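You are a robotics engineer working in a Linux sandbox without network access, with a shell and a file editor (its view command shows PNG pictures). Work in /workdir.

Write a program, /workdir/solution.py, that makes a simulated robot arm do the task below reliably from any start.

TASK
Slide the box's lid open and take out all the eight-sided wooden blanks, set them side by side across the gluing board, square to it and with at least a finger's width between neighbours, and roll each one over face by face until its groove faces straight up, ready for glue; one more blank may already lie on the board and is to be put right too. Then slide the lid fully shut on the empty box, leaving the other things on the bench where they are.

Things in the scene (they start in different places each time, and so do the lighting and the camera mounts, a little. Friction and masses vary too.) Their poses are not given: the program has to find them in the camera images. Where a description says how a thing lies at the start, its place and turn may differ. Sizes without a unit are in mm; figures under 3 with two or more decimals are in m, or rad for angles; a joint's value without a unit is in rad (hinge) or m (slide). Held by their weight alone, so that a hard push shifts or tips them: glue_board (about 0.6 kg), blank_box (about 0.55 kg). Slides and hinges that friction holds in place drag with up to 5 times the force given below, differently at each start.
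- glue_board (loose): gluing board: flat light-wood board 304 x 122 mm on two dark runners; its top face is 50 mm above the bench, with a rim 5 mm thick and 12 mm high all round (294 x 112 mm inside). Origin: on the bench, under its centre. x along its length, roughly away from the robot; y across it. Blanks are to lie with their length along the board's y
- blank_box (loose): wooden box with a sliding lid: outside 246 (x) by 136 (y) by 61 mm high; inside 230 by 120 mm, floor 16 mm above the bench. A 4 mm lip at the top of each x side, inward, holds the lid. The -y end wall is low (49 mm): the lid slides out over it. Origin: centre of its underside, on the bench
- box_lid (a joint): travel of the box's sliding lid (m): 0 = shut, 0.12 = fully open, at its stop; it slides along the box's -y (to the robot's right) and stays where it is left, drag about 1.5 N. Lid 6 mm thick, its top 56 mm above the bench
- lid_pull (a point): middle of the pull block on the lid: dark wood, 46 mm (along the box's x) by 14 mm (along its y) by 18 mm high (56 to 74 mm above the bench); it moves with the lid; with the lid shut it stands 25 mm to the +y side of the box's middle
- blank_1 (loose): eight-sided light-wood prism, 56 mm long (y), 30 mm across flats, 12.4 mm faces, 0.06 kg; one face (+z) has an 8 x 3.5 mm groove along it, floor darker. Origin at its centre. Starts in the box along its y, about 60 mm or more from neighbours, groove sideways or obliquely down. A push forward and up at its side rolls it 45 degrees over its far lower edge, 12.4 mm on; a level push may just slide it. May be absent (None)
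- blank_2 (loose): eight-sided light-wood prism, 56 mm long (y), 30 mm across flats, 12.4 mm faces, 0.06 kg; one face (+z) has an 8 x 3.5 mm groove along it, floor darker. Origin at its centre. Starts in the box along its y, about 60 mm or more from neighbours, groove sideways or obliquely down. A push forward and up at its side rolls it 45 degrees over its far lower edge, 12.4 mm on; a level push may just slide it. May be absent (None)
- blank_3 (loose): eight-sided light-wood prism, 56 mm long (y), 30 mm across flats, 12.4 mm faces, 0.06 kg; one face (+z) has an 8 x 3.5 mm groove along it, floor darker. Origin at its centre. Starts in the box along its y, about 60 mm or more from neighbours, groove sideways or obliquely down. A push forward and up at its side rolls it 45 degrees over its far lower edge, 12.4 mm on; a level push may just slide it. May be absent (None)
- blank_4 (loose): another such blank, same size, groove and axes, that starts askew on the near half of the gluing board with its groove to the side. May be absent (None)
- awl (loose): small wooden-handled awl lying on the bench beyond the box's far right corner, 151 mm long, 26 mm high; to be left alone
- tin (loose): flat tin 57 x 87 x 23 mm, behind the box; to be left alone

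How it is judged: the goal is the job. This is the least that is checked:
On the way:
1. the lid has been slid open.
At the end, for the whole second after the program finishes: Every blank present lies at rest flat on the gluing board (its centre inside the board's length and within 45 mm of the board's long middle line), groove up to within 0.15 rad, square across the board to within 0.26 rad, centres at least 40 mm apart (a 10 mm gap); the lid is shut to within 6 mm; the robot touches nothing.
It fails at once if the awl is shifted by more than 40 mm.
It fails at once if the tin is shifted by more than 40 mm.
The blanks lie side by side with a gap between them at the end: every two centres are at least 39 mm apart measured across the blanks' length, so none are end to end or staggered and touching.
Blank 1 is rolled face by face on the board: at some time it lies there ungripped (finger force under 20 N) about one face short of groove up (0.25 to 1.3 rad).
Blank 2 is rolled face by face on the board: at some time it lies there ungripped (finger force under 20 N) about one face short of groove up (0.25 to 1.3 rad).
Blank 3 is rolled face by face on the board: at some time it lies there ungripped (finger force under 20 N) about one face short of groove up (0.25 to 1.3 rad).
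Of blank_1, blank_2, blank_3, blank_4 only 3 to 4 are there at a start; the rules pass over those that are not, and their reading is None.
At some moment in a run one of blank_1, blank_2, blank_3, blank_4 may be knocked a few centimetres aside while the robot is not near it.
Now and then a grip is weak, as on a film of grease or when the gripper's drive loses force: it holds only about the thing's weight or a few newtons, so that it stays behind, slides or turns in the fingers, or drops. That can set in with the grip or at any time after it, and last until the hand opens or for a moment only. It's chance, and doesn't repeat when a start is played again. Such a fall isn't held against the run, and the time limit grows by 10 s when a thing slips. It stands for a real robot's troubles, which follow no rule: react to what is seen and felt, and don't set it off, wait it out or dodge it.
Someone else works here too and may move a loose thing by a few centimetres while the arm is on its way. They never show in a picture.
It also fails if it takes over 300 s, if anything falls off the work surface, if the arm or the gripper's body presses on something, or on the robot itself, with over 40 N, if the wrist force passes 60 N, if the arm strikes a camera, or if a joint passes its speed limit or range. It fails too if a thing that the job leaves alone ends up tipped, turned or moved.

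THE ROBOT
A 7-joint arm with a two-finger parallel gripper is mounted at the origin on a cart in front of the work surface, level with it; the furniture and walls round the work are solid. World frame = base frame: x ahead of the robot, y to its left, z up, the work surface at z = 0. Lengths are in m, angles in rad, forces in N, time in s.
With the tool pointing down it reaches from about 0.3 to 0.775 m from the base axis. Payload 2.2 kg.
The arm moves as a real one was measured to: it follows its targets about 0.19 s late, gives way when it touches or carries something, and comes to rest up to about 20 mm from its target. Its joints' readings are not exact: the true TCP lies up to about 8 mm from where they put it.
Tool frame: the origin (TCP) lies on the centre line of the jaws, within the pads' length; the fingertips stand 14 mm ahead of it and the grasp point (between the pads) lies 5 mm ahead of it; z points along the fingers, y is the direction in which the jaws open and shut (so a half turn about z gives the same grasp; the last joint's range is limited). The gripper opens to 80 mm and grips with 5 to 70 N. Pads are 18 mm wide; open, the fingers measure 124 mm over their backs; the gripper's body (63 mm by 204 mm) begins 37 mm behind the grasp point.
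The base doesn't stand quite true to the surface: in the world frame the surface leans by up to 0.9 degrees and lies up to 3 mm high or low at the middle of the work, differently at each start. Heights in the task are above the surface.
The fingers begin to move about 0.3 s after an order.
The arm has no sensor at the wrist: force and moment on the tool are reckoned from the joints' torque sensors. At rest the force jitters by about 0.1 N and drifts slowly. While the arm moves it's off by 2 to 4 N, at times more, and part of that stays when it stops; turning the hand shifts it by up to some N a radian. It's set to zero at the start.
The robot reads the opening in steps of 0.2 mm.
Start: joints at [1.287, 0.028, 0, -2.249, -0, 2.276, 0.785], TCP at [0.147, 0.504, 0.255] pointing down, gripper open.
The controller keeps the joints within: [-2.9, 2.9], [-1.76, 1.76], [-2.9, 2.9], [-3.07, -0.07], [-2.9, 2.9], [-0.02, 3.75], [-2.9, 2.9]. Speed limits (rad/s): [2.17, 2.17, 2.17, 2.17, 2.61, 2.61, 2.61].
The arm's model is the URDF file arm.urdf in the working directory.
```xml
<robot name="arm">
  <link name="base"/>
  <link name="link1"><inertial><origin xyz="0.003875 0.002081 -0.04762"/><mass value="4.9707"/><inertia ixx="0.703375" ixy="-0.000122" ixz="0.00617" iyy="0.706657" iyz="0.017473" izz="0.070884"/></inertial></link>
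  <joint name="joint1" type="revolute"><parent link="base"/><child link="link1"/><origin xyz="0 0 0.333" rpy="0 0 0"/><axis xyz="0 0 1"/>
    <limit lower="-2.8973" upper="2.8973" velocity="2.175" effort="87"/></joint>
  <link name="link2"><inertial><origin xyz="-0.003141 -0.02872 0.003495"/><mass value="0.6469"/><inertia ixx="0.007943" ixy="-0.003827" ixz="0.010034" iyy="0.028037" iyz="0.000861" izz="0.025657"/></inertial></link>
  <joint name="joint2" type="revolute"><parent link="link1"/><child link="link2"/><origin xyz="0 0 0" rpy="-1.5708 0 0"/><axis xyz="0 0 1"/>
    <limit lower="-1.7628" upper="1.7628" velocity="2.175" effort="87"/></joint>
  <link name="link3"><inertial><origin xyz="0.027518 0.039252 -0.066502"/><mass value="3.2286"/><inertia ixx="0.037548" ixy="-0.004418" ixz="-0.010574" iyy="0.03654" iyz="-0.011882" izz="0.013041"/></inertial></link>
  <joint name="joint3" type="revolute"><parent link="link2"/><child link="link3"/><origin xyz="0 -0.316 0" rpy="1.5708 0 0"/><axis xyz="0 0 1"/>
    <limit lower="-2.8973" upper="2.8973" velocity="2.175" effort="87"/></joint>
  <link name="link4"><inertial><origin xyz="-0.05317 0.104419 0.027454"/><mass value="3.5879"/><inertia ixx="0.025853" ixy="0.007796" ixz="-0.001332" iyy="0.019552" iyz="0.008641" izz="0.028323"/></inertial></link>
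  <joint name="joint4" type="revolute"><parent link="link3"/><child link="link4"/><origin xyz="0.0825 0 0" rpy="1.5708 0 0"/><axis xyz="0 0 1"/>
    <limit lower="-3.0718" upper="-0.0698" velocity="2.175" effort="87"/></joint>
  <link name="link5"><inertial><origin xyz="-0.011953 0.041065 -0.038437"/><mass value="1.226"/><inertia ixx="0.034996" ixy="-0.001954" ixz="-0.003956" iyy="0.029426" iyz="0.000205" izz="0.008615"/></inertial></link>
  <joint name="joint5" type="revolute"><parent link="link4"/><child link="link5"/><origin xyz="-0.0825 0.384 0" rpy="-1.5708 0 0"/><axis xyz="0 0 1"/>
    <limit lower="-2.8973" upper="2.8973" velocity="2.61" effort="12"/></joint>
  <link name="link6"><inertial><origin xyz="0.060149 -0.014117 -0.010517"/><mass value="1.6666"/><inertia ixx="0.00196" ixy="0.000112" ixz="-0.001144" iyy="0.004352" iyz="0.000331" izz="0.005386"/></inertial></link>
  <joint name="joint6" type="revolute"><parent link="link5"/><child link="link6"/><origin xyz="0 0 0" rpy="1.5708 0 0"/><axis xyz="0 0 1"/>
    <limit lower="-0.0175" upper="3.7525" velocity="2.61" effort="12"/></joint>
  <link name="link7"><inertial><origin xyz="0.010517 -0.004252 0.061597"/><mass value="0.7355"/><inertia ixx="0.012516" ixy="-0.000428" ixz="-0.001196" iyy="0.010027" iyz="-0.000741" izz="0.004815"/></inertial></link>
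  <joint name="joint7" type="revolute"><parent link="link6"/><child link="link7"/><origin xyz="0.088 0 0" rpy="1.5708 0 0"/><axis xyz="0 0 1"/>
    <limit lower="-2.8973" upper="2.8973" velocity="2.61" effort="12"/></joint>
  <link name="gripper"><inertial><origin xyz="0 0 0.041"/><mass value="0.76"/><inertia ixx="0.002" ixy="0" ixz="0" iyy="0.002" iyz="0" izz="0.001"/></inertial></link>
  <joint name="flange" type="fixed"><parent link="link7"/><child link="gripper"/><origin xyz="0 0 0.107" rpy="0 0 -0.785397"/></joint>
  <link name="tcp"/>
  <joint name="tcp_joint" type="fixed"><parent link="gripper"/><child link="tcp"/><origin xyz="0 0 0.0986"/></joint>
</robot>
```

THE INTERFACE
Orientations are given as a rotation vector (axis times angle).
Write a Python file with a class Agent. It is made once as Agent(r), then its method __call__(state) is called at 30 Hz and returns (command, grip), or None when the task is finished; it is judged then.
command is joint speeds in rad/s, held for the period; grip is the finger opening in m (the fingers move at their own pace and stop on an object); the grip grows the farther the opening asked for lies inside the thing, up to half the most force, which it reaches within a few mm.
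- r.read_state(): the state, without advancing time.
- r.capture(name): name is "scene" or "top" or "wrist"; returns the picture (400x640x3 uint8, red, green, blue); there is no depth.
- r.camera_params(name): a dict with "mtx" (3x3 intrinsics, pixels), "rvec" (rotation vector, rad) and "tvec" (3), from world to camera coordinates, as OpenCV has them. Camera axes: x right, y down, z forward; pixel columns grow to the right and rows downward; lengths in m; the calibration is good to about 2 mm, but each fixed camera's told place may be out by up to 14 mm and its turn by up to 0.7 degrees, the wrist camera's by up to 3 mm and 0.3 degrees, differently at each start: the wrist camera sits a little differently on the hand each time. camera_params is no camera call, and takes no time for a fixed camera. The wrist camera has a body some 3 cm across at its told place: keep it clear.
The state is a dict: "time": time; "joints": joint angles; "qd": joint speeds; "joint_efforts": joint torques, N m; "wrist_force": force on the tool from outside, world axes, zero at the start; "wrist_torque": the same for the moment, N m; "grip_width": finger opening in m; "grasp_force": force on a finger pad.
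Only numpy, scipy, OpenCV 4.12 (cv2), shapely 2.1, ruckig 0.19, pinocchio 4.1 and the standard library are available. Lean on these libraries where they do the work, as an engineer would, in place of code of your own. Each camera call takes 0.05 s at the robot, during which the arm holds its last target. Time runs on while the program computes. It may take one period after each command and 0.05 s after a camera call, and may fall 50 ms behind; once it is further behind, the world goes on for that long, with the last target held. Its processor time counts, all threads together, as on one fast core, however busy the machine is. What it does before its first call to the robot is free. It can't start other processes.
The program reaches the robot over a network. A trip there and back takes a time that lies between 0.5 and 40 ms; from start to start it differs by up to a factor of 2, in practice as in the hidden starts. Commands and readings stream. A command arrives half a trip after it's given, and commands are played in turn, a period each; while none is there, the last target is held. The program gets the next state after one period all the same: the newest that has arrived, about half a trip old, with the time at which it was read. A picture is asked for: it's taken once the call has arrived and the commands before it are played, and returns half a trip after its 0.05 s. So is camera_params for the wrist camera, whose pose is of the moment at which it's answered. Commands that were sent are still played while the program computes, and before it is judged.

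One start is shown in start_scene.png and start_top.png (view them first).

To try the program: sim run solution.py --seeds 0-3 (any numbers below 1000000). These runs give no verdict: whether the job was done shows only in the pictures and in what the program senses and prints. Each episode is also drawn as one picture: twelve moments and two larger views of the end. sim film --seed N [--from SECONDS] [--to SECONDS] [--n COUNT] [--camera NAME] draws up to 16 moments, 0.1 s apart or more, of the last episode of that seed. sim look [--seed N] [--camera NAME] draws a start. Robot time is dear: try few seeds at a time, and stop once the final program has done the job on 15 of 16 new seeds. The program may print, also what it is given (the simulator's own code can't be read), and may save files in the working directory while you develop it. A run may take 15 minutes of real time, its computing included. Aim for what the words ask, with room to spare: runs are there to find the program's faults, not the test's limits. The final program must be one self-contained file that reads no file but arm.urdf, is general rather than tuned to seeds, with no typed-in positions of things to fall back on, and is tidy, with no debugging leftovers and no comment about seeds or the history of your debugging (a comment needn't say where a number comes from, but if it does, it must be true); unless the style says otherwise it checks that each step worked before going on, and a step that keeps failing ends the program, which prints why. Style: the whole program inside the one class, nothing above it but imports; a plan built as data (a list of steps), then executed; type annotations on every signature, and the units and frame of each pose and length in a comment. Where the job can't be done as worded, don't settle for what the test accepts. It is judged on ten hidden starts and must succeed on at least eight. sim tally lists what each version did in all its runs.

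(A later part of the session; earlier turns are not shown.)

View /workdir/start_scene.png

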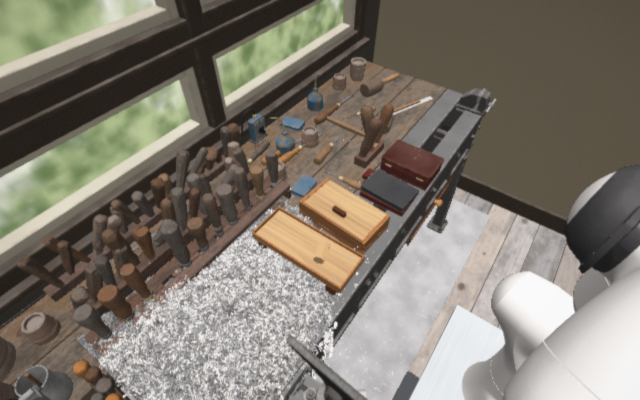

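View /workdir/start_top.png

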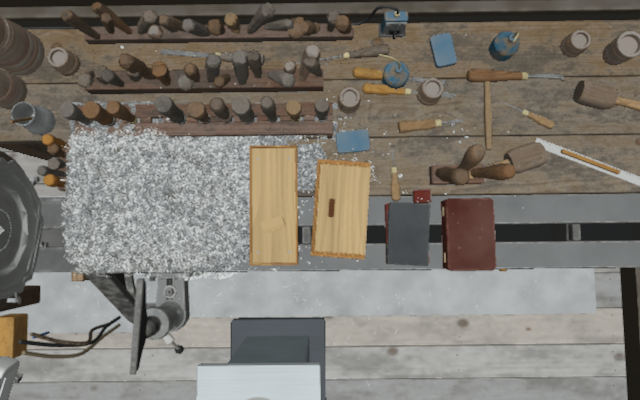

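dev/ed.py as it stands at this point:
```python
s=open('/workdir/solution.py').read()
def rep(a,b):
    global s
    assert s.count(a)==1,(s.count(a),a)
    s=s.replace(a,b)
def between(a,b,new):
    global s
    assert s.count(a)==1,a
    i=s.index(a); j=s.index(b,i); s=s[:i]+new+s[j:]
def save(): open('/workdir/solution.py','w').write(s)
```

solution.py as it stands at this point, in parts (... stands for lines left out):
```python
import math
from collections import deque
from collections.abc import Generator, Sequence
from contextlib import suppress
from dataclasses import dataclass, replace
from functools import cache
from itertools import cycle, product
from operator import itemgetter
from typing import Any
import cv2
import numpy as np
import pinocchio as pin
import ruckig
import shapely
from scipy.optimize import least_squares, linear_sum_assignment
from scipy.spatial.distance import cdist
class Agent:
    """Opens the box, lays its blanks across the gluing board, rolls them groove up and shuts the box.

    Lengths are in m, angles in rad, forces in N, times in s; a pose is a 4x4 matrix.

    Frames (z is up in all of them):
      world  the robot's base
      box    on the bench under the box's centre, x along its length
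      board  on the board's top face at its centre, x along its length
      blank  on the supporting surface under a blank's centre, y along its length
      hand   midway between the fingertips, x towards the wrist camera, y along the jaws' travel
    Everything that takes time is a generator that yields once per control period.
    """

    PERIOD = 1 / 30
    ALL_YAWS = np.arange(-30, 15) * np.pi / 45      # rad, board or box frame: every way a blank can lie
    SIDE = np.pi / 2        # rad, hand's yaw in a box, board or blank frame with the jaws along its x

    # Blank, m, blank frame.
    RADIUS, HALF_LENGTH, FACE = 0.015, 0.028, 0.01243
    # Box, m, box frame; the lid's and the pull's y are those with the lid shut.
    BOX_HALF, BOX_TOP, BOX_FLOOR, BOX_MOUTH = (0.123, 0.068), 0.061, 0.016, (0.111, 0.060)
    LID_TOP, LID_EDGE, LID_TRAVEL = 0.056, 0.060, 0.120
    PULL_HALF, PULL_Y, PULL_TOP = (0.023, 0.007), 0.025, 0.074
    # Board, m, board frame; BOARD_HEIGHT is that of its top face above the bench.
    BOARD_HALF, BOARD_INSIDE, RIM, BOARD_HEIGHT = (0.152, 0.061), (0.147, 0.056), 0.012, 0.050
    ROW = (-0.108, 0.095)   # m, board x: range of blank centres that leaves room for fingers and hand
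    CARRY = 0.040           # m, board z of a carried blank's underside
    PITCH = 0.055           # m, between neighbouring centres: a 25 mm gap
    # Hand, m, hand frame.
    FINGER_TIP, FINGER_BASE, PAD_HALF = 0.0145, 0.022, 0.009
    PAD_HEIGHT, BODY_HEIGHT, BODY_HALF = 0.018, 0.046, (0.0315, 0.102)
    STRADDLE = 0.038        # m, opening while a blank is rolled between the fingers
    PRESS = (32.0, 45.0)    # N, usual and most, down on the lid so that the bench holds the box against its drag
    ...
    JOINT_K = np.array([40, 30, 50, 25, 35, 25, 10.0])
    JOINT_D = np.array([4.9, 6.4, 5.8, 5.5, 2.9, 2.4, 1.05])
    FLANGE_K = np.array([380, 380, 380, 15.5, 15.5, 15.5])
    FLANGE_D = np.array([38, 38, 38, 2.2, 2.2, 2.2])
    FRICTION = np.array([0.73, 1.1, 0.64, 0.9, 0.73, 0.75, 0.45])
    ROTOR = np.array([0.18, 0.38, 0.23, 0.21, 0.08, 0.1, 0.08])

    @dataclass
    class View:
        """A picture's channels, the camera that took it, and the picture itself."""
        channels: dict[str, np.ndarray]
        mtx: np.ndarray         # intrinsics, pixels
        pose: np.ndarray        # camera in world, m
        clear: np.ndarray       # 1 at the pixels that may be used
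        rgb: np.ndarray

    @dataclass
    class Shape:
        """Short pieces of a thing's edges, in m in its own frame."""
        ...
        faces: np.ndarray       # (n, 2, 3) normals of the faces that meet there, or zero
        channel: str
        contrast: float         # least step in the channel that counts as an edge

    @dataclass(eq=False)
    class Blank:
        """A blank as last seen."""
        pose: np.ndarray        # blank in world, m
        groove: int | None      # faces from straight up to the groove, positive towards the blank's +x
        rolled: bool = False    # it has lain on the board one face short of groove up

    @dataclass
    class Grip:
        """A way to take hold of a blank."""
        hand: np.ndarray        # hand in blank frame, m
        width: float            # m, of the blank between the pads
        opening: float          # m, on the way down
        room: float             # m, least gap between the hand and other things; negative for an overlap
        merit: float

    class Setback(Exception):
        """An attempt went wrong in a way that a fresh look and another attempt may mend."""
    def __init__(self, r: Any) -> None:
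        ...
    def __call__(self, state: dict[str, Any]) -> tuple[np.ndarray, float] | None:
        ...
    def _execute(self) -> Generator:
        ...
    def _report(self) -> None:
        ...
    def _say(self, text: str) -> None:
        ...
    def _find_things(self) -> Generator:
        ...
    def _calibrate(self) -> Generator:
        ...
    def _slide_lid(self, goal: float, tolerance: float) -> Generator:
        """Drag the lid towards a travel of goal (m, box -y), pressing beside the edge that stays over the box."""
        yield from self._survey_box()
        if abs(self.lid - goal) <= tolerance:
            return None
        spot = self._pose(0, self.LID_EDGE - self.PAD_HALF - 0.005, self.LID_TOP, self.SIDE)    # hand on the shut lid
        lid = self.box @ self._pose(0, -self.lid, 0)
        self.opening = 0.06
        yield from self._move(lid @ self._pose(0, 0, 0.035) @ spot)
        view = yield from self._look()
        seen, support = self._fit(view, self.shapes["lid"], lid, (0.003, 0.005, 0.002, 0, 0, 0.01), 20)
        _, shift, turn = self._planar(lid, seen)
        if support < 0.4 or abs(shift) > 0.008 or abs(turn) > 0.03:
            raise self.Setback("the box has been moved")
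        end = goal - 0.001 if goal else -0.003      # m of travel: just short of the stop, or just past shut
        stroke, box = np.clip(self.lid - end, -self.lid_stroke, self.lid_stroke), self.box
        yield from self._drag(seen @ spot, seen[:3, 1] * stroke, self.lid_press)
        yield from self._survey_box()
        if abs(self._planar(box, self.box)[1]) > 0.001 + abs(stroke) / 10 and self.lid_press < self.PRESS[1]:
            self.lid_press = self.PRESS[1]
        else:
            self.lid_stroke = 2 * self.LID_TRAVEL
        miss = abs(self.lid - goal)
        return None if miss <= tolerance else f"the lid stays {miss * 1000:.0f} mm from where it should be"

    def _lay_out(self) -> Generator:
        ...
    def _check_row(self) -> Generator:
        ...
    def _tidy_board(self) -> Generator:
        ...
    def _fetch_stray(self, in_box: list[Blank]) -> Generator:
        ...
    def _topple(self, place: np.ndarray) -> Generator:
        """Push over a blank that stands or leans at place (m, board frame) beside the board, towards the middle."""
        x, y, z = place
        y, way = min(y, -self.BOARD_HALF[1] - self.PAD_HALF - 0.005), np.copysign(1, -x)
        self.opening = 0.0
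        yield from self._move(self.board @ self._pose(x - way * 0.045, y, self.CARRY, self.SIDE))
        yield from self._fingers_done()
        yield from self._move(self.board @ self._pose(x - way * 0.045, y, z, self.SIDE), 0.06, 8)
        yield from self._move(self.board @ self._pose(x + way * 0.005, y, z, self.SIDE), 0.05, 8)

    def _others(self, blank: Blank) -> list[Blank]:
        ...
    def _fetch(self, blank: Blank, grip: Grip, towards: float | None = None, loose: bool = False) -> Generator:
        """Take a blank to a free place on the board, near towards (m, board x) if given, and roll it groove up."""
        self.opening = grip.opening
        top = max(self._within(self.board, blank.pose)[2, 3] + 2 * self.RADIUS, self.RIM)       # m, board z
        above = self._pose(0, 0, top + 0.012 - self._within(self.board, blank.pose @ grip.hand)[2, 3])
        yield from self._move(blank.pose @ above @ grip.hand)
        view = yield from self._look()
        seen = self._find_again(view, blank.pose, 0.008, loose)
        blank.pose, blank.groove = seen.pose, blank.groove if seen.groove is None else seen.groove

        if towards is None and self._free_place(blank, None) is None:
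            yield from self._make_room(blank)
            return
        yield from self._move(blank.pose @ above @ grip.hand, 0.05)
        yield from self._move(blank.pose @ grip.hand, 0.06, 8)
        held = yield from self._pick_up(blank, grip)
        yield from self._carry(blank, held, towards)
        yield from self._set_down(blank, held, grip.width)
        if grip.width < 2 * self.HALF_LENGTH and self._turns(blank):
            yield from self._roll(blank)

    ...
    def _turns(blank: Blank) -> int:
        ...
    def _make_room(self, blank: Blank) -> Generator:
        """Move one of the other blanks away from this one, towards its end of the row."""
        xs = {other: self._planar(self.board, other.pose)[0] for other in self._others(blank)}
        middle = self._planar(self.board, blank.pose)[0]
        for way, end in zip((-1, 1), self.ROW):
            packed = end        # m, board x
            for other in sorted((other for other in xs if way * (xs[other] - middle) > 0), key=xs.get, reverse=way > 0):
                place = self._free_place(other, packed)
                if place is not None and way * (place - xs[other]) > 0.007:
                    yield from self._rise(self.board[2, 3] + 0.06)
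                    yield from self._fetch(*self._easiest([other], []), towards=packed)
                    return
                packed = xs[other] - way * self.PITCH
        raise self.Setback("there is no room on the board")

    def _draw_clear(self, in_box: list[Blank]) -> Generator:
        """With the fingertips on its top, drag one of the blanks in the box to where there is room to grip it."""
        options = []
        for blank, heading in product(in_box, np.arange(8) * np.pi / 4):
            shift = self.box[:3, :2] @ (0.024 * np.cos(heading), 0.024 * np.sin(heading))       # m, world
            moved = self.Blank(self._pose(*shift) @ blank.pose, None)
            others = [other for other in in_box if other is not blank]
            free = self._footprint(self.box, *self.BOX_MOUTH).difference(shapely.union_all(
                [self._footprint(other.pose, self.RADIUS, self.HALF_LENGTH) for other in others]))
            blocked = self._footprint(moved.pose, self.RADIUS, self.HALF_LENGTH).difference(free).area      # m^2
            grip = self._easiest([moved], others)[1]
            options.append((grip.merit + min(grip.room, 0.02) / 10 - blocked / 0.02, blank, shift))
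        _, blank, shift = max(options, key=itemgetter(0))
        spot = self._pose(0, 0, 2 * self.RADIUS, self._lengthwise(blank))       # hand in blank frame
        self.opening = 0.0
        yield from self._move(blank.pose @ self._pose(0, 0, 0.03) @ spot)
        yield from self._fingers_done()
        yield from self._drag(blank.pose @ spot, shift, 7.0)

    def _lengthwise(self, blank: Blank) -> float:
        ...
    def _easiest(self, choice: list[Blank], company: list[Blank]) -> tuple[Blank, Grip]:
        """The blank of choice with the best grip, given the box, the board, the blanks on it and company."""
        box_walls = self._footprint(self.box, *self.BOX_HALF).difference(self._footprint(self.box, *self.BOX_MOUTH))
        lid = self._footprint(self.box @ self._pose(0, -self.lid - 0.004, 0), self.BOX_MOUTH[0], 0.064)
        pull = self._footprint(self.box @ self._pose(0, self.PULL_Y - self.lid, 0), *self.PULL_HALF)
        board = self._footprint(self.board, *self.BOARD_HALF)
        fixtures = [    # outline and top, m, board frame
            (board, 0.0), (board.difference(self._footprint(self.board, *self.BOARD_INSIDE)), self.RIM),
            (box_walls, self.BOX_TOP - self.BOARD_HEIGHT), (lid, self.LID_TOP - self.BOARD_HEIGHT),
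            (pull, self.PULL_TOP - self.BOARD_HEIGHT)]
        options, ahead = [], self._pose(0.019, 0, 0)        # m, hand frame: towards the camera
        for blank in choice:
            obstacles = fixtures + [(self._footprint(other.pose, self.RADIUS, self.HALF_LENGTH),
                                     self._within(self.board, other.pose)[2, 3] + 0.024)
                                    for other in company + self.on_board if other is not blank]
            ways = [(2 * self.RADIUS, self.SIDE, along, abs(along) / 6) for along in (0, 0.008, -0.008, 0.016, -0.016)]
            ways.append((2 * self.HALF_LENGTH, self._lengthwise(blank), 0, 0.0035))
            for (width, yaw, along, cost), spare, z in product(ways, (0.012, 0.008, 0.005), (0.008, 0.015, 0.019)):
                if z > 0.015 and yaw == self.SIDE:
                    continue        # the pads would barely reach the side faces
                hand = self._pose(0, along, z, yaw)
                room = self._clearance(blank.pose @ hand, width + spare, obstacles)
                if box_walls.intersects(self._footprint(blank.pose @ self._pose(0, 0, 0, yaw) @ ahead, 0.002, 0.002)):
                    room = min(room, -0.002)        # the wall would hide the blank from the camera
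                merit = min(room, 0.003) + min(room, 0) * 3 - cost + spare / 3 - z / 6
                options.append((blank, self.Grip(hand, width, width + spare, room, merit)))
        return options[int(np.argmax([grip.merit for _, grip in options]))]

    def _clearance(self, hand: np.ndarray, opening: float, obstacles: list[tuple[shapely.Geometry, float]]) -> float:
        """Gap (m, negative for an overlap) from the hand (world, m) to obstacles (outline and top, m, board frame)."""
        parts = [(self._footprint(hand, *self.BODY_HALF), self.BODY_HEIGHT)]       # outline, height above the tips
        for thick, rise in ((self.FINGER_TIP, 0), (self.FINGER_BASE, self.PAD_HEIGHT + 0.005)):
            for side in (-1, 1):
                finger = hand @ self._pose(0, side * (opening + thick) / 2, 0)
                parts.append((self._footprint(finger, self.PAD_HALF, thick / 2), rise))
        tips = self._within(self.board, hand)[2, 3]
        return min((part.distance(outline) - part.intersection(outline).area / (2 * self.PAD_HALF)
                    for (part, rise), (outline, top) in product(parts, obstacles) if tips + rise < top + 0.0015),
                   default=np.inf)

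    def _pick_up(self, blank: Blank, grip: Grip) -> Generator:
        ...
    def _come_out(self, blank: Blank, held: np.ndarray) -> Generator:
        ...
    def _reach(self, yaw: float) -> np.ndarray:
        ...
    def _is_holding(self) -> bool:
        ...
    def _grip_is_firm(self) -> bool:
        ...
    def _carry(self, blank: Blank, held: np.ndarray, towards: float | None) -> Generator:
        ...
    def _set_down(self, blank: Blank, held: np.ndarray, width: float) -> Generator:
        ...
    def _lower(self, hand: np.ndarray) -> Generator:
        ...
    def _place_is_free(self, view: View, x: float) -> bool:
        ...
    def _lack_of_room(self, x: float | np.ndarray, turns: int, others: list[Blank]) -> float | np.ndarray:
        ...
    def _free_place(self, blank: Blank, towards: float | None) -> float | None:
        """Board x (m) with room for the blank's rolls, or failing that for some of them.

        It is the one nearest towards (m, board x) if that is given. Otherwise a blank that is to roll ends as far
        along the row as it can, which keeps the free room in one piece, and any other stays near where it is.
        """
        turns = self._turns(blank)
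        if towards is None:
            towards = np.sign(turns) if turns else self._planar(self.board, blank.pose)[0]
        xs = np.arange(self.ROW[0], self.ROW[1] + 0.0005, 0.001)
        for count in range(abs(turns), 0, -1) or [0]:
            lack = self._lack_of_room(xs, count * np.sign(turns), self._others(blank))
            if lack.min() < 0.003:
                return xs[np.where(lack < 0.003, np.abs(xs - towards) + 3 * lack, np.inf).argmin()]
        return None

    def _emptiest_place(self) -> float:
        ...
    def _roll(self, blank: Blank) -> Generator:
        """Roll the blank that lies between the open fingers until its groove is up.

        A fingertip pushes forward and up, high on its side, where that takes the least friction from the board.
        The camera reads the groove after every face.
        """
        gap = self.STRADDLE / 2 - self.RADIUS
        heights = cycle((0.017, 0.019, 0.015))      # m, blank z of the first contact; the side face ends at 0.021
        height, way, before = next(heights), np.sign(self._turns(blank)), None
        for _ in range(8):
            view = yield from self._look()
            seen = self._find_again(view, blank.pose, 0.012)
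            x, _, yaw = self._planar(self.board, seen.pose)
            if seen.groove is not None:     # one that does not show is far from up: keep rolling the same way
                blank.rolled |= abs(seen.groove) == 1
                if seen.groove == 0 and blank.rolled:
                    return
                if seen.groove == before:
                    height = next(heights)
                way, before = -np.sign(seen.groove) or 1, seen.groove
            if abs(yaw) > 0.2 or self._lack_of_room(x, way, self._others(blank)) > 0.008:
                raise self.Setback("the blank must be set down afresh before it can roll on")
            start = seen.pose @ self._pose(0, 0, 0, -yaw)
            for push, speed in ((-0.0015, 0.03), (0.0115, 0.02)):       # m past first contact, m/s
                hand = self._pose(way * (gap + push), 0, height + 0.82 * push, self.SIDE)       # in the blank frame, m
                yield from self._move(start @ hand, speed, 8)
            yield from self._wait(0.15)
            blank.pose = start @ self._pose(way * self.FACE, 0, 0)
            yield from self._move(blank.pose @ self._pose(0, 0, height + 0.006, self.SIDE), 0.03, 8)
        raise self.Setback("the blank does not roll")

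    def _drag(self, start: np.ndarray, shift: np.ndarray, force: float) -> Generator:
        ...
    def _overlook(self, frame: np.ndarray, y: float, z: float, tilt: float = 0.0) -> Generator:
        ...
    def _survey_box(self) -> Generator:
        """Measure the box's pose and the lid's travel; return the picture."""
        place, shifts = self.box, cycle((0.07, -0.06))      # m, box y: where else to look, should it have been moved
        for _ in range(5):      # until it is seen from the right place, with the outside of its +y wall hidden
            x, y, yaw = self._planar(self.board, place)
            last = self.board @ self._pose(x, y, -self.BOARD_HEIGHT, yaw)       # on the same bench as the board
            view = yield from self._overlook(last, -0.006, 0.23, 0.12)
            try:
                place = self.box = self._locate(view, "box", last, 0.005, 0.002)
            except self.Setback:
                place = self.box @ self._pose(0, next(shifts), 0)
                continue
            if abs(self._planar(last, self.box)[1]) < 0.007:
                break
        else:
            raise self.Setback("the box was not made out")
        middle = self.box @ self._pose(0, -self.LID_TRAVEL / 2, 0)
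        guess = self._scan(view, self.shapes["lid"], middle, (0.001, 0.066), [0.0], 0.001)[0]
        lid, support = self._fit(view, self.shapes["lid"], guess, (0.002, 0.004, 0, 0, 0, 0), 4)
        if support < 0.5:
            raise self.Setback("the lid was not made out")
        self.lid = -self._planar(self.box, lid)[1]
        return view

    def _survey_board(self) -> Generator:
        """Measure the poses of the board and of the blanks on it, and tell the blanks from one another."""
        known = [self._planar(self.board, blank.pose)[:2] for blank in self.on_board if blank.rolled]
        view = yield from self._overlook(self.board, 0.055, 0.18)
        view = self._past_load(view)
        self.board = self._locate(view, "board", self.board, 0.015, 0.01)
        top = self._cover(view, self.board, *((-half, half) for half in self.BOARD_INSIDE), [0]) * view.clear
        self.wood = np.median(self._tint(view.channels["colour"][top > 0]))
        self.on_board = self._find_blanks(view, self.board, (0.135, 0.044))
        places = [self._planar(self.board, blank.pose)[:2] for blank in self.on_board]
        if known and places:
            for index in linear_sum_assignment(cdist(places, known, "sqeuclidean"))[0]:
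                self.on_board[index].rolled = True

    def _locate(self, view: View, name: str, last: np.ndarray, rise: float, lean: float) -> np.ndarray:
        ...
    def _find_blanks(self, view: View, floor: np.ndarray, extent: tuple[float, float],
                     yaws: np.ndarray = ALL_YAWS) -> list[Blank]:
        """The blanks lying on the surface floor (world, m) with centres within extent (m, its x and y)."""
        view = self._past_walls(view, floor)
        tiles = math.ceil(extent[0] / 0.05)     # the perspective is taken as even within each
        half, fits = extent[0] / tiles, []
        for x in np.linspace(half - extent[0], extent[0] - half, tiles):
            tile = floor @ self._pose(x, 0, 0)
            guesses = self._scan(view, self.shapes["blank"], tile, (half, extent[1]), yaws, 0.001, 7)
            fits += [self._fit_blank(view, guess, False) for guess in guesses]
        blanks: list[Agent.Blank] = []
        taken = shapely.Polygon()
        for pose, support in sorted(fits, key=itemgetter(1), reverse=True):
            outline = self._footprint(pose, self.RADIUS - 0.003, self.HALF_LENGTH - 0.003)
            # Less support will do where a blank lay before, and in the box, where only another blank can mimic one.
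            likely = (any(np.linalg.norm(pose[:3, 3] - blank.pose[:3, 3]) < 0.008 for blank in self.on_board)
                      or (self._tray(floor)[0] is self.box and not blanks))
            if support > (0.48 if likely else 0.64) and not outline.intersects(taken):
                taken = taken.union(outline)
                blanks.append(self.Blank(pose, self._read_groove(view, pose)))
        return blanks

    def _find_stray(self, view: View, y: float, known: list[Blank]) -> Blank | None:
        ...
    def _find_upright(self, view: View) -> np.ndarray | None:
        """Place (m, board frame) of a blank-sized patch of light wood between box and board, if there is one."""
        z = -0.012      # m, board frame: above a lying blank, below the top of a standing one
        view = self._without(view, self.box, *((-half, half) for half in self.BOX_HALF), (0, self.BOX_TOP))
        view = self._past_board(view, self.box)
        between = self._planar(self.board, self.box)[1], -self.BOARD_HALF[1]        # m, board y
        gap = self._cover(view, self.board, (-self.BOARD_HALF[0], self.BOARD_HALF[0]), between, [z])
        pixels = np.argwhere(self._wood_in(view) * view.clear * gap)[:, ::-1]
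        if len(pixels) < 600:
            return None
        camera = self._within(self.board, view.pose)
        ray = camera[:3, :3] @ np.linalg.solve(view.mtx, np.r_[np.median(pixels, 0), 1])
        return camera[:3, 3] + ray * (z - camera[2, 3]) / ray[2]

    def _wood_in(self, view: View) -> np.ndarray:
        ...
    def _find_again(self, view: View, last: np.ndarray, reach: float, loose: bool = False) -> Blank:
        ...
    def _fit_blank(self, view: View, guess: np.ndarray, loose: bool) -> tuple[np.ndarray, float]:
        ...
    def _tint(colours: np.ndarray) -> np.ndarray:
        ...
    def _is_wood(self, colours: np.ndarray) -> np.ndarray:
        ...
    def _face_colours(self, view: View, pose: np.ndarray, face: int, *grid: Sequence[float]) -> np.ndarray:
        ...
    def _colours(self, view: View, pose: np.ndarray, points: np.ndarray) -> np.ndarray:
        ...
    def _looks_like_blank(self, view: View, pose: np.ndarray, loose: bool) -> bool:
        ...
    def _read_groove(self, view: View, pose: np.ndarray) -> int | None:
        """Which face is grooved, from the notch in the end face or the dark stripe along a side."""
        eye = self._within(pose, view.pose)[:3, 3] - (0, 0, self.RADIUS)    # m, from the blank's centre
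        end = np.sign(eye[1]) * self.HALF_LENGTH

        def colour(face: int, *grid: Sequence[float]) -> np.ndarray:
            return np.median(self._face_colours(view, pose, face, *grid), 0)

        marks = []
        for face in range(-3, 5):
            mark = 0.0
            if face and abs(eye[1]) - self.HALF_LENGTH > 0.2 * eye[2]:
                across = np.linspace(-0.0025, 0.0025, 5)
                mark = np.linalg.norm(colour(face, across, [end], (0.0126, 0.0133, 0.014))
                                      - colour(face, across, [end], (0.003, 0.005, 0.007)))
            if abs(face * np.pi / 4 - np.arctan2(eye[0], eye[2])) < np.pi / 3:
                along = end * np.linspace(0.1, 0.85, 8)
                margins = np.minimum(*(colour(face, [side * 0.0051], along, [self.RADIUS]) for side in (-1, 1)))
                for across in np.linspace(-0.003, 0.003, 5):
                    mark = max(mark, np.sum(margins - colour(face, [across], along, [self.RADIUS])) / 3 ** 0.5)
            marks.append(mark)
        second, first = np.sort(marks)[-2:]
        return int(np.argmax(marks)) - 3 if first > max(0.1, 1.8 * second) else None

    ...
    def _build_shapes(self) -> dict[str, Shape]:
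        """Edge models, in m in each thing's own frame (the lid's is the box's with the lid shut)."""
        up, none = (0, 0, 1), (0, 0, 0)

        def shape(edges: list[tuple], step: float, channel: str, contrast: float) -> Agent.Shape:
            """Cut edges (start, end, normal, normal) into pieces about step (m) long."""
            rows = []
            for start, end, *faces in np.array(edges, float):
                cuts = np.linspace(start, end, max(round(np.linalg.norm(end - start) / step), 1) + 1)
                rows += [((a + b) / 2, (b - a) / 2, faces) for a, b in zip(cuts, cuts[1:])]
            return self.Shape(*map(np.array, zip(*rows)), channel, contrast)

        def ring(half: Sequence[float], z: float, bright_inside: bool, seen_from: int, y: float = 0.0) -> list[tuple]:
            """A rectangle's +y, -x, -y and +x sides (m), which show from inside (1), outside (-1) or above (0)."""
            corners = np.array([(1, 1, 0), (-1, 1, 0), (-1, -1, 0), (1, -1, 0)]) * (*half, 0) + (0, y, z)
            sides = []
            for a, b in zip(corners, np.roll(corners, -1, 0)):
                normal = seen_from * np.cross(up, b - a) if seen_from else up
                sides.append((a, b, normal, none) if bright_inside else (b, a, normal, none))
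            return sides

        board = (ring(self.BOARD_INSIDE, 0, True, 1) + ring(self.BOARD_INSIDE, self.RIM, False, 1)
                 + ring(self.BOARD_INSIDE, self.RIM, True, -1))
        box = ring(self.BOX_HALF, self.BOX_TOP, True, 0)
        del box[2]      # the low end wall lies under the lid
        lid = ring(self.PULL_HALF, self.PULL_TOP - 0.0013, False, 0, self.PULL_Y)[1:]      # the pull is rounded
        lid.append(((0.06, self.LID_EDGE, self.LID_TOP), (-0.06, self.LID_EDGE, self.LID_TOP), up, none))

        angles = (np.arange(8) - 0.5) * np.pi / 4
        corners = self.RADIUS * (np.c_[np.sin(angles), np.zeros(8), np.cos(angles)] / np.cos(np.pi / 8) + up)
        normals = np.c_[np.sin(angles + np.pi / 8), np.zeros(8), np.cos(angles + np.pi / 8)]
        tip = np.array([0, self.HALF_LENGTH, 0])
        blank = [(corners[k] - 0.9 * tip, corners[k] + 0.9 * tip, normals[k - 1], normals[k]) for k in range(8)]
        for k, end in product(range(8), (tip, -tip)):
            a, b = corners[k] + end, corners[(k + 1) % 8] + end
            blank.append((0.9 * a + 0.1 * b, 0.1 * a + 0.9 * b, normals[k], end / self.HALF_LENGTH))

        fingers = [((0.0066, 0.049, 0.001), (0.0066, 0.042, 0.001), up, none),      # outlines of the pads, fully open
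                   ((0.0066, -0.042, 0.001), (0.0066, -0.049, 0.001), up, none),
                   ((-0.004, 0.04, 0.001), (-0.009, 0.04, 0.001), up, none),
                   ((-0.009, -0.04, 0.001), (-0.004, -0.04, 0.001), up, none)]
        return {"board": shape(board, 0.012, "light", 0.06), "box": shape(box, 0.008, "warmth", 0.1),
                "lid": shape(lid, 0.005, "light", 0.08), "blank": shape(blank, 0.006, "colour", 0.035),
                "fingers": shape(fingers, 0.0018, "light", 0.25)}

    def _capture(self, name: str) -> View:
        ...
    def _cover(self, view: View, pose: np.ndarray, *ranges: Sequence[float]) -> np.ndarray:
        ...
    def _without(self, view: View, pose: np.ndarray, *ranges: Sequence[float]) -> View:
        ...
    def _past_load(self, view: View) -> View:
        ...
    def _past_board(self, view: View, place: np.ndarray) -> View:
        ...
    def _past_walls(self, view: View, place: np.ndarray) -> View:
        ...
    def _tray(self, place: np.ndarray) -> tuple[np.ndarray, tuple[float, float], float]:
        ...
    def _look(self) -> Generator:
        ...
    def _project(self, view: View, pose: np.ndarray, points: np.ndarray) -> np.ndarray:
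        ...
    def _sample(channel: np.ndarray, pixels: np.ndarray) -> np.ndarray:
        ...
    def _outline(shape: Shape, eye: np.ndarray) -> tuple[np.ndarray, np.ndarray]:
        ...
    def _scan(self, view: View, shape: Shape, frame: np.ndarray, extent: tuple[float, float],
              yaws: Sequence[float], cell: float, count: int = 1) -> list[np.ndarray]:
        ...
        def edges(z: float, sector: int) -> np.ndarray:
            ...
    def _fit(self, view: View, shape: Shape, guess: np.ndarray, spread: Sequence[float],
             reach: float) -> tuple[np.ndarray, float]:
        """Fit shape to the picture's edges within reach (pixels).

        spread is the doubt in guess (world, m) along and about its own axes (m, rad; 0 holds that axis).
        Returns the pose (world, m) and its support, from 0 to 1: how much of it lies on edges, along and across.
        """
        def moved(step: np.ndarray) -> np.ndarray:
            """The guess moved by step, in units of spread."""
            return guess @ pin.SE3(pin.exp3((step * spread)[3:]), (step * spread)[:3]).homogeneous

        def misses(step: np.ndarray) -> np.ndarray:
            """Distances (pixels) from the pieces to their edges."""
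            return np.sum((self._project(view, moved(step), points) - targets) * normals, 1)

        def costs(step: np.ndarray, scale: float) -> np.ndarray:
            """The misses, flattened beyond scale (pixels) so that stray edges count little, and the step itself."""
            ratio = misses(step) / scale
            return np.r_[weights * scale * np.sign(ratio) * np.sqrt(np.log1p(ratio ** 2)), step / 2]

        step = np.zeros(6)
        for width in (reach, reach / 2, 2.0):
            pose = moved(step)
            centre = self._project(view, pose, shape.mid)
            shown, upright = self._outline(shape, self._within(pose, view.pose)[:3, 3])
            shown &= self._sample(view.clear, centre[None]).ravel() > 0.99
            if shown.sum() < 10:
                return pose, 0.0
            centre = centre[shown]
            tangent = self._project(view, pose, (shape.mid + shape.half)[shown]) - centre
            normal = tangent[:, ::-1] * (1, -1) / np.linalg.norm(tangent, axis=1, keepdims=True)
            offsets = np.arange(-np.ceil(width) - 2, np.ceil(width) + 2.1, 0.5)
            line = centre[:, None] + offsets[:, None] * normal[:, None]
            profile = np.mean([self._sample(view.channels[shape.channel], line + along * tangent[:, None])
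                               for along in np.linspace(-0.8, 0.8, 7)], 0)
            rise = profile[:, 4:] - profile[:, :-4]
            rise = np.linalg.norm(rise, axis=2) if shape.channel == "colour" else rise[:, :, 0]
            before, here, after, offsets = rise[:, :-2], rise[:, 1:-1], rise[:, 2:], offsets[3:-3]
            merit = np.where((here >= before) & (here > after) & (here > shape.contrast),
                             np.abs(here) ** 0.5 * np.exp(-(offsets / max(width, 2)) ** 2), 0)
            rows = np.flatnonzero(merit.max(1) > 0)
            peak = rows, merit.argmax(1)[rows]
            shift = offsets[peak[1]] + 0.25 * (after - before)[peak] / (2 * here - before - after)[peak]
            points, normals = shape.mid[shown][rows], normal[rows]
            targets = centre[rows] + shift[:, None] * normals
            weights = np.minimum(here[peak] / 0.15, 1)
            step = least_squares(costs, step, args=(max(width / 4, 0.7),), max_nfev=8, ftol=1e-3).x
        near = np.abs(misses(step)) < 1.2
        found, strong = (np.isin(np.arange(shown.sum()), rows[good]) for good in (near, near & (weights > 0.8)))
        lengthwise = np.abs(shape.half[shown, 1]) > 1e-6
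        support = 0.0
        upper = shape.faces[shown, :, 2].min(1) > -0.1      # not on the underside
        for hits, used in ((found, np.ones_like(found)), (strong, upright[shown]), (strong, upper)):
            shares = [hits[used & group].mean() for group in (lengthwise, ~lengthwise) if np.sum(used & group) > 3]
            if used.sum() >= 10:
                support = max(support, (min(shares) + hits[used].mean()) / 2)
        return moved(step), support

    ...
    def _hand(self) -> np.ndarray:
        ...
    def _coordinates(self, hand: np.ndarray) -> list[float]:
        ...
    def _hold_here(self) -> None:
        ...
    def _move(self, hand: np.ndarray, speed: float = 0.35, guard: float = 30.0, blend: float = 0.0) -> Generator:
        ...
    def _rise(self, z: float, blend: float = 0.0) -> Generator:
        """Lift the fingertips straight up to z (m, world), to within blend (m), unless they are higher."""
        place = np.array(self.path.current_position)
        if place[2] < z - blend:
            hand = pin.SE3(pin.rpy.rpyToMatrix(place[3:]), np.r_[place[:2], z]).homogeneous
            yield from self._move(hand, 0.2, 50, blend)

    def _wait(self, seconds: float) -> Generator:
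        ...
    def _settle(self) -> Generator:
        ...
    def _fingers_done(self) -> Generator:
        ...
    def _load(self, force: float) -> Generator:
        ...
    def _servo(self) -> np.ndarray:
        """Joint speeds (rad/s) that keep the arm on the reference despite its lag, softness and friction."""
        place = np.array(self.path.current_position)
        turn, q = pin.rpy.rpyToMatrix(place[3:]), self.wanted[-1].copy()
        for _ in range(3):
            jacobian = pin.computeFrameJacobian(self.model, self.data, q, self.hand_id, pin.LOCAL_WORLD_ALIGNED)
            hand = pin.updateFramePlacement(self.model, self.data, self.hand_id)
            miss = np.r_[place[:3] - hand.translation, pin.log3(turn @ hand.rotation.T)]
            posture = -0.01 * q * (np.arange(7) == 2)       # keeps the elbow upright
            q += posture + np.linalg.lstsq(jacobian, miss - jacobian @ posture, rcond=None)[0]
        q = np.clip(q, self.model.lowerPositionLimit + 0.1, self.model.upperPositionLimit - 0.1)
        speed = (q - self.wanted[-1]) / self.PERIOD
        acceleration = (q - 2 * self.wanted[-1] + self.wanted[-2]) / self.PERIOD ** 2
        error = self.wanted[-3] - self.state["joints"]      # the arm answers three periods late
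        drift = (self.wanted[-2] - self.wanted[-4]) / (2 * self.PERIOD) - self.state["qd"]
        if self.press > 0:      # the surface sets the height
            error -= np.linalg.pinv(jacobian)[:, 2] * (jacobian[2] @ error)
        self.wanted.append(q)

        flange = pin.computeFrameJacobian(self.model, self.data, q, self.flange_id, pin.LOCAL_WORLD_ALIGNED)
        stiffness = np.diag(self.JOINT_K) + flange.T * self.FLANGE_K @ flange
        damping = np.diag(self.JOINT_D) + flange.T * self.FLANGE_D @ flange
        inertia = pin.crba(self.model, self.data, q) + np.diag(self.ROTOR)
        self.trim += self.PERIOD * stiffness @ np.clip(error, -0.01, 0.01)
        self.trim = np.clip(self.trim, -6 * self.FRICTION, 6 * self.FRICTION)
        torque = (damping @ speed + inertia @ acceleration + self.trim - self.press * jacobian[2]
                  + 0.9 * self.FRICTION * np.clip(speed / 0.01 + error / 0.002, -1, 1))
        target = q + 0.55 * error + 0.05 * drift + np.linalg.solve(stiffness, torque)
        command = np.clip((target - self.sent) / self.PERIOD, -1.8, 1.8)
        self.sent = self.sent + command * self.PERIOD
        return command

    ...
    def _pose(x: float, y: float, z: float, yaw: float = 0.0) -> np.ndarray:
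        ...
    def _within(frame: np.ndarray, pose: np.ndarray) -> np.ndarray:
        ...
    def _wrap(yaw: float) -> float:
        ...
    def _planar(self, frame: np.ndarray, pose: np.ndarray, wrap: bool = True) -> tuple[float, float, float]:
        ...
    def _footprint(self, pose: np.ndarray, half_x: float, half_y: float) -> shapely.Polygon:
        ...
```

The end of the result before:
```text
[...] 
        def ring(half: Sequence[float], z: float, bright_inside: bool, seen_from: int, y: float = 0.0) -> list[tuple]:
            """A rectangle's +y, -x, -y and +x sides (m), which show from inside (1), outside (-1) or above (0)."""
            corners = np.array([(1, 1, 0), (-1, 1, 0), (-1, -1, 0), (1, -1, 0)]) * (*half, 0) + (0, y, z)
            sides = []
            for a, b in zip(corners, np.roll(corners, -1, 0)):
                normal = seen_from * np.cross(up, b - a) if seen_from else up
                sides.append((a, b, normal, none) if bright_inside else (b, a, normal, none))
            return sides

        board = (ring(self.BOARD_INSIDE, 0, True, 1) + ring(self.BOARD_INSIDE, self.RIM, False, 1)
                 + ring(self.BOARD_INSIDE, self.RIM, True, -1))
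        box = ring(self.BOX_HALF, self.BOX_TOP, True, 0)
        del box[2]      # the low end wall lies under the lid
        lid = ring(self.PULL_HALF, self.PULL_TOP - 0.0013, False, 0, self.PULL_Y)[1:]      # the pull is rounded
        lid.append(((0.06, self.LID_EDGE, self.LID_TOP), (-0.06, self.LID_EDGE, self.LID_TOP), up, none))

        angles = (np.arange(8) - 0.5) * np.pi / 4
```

```bash
cd /workdir && cat > dev/e30.py <<'E'
from ed import *
def c(line,comment):
    rep(line+'\n', line+' '*(4-(len(line)%4)+4)+'# '+comment+'\n') if len(line)+10+len(comment)<=120 else rep(line+'\n',line+'  # '+comment+'\n')
rep("self.SIDE)    # hand on the shut lid","self.SIDE)    # hand in lid frame, m")
c("        lid = self.box @ self._pose(0, -self.lid, 0)","lid in world, m")
rep('''      board  on the board's top''','''      lid    the box frame, slid along with the lid
      board  on the board's top''')
rep('''"""Edge models, in m in each thing's own frame (the lid's is the box's with the lid shut)."""''','''"""Edge models, in m in each thing's own frame."""''')
c("        stroke, box = np.clip(self.lid - end, -self.lid_stroke, self.lid_stroke), self.box","m, along box y")
c("        miss = abs(self.lid - goal)","m")
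c("        above = self._pose(0, 0, top + 0.012 - self._within(self.board, blank.pose @ grip.hand)[2, 3])","m, up")
c("        xs = {other: self._planar(self.board, other.pose)[0] for other in self._others(blank)}","m, board x")
rep("# hand in blank frame\n","# hand in blank frame, m\n")
c("        box_walls = self._footprint(self.box, *self.BOX_HALF).difference(self._footprint(self.box, *self.BOX_MOUTH))","") if 0 else None
rep('''            ways = [(2 * self.RADIUS''','''            # Width (m), hand's yaw (rad) and y (m) in the blank frame, and cost: across the blank, or end to end.
            ways = [(2 * self.RADIUS''')
c("                hand = self._pose(0, along, z, yaw)","in the blank frame, m")
c("        tips = self._within(self.board, hand)[2, 3]","m, board z")
c("        gap = self.STRADDLE / 2 - self.RADIUS","m, from each pad to the blank")
c("            start = seen.pose @ self._pose(0, 0, 0, -yaw)","blank in world, m, taken as square to the board")
c("        middle = self.box @ self._pose(0, -self.LID_TRAVEL / 2, 0)","half-open lid in world, m")
c("            tile = floor @ self._pose(x, 0, 0)","in world, m")
c("        places = [self._planar(self.board, blank.pose)[:2] for blank in self.on_board]","m, board frame")
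c("        camera = self._within(self.board, view.pose)","in the board frame, m")
c("        end = np.sign(eye[1]) * self.HALF_LENGTH","m, blank y of the nearer end")
c("        xs = np.arange(self.ROW[0], self.ROW[1] + 0.0005, 0.001)","m, board x")
c("        place = np.array(self.path.current_position)\n        if place[2] < z - blend:"[:52],"") if 0 else None
rep('''        for hits, used in''','''        # Which edges show depends on the light: take the best of all, the upright faces' and the upper ones.
        for hits, used in''')
save()
E
cd dev && python e30.py; cd ..; awk 'length>120' solution.py; python - <<'E'
import ast
a=ast.parse(open('/workdir/solution.py').read()); print('parsed')
E
md5sum solution.py; sim run solution.py --seeds 32-35
```

```text
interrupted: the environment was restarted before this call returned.
```

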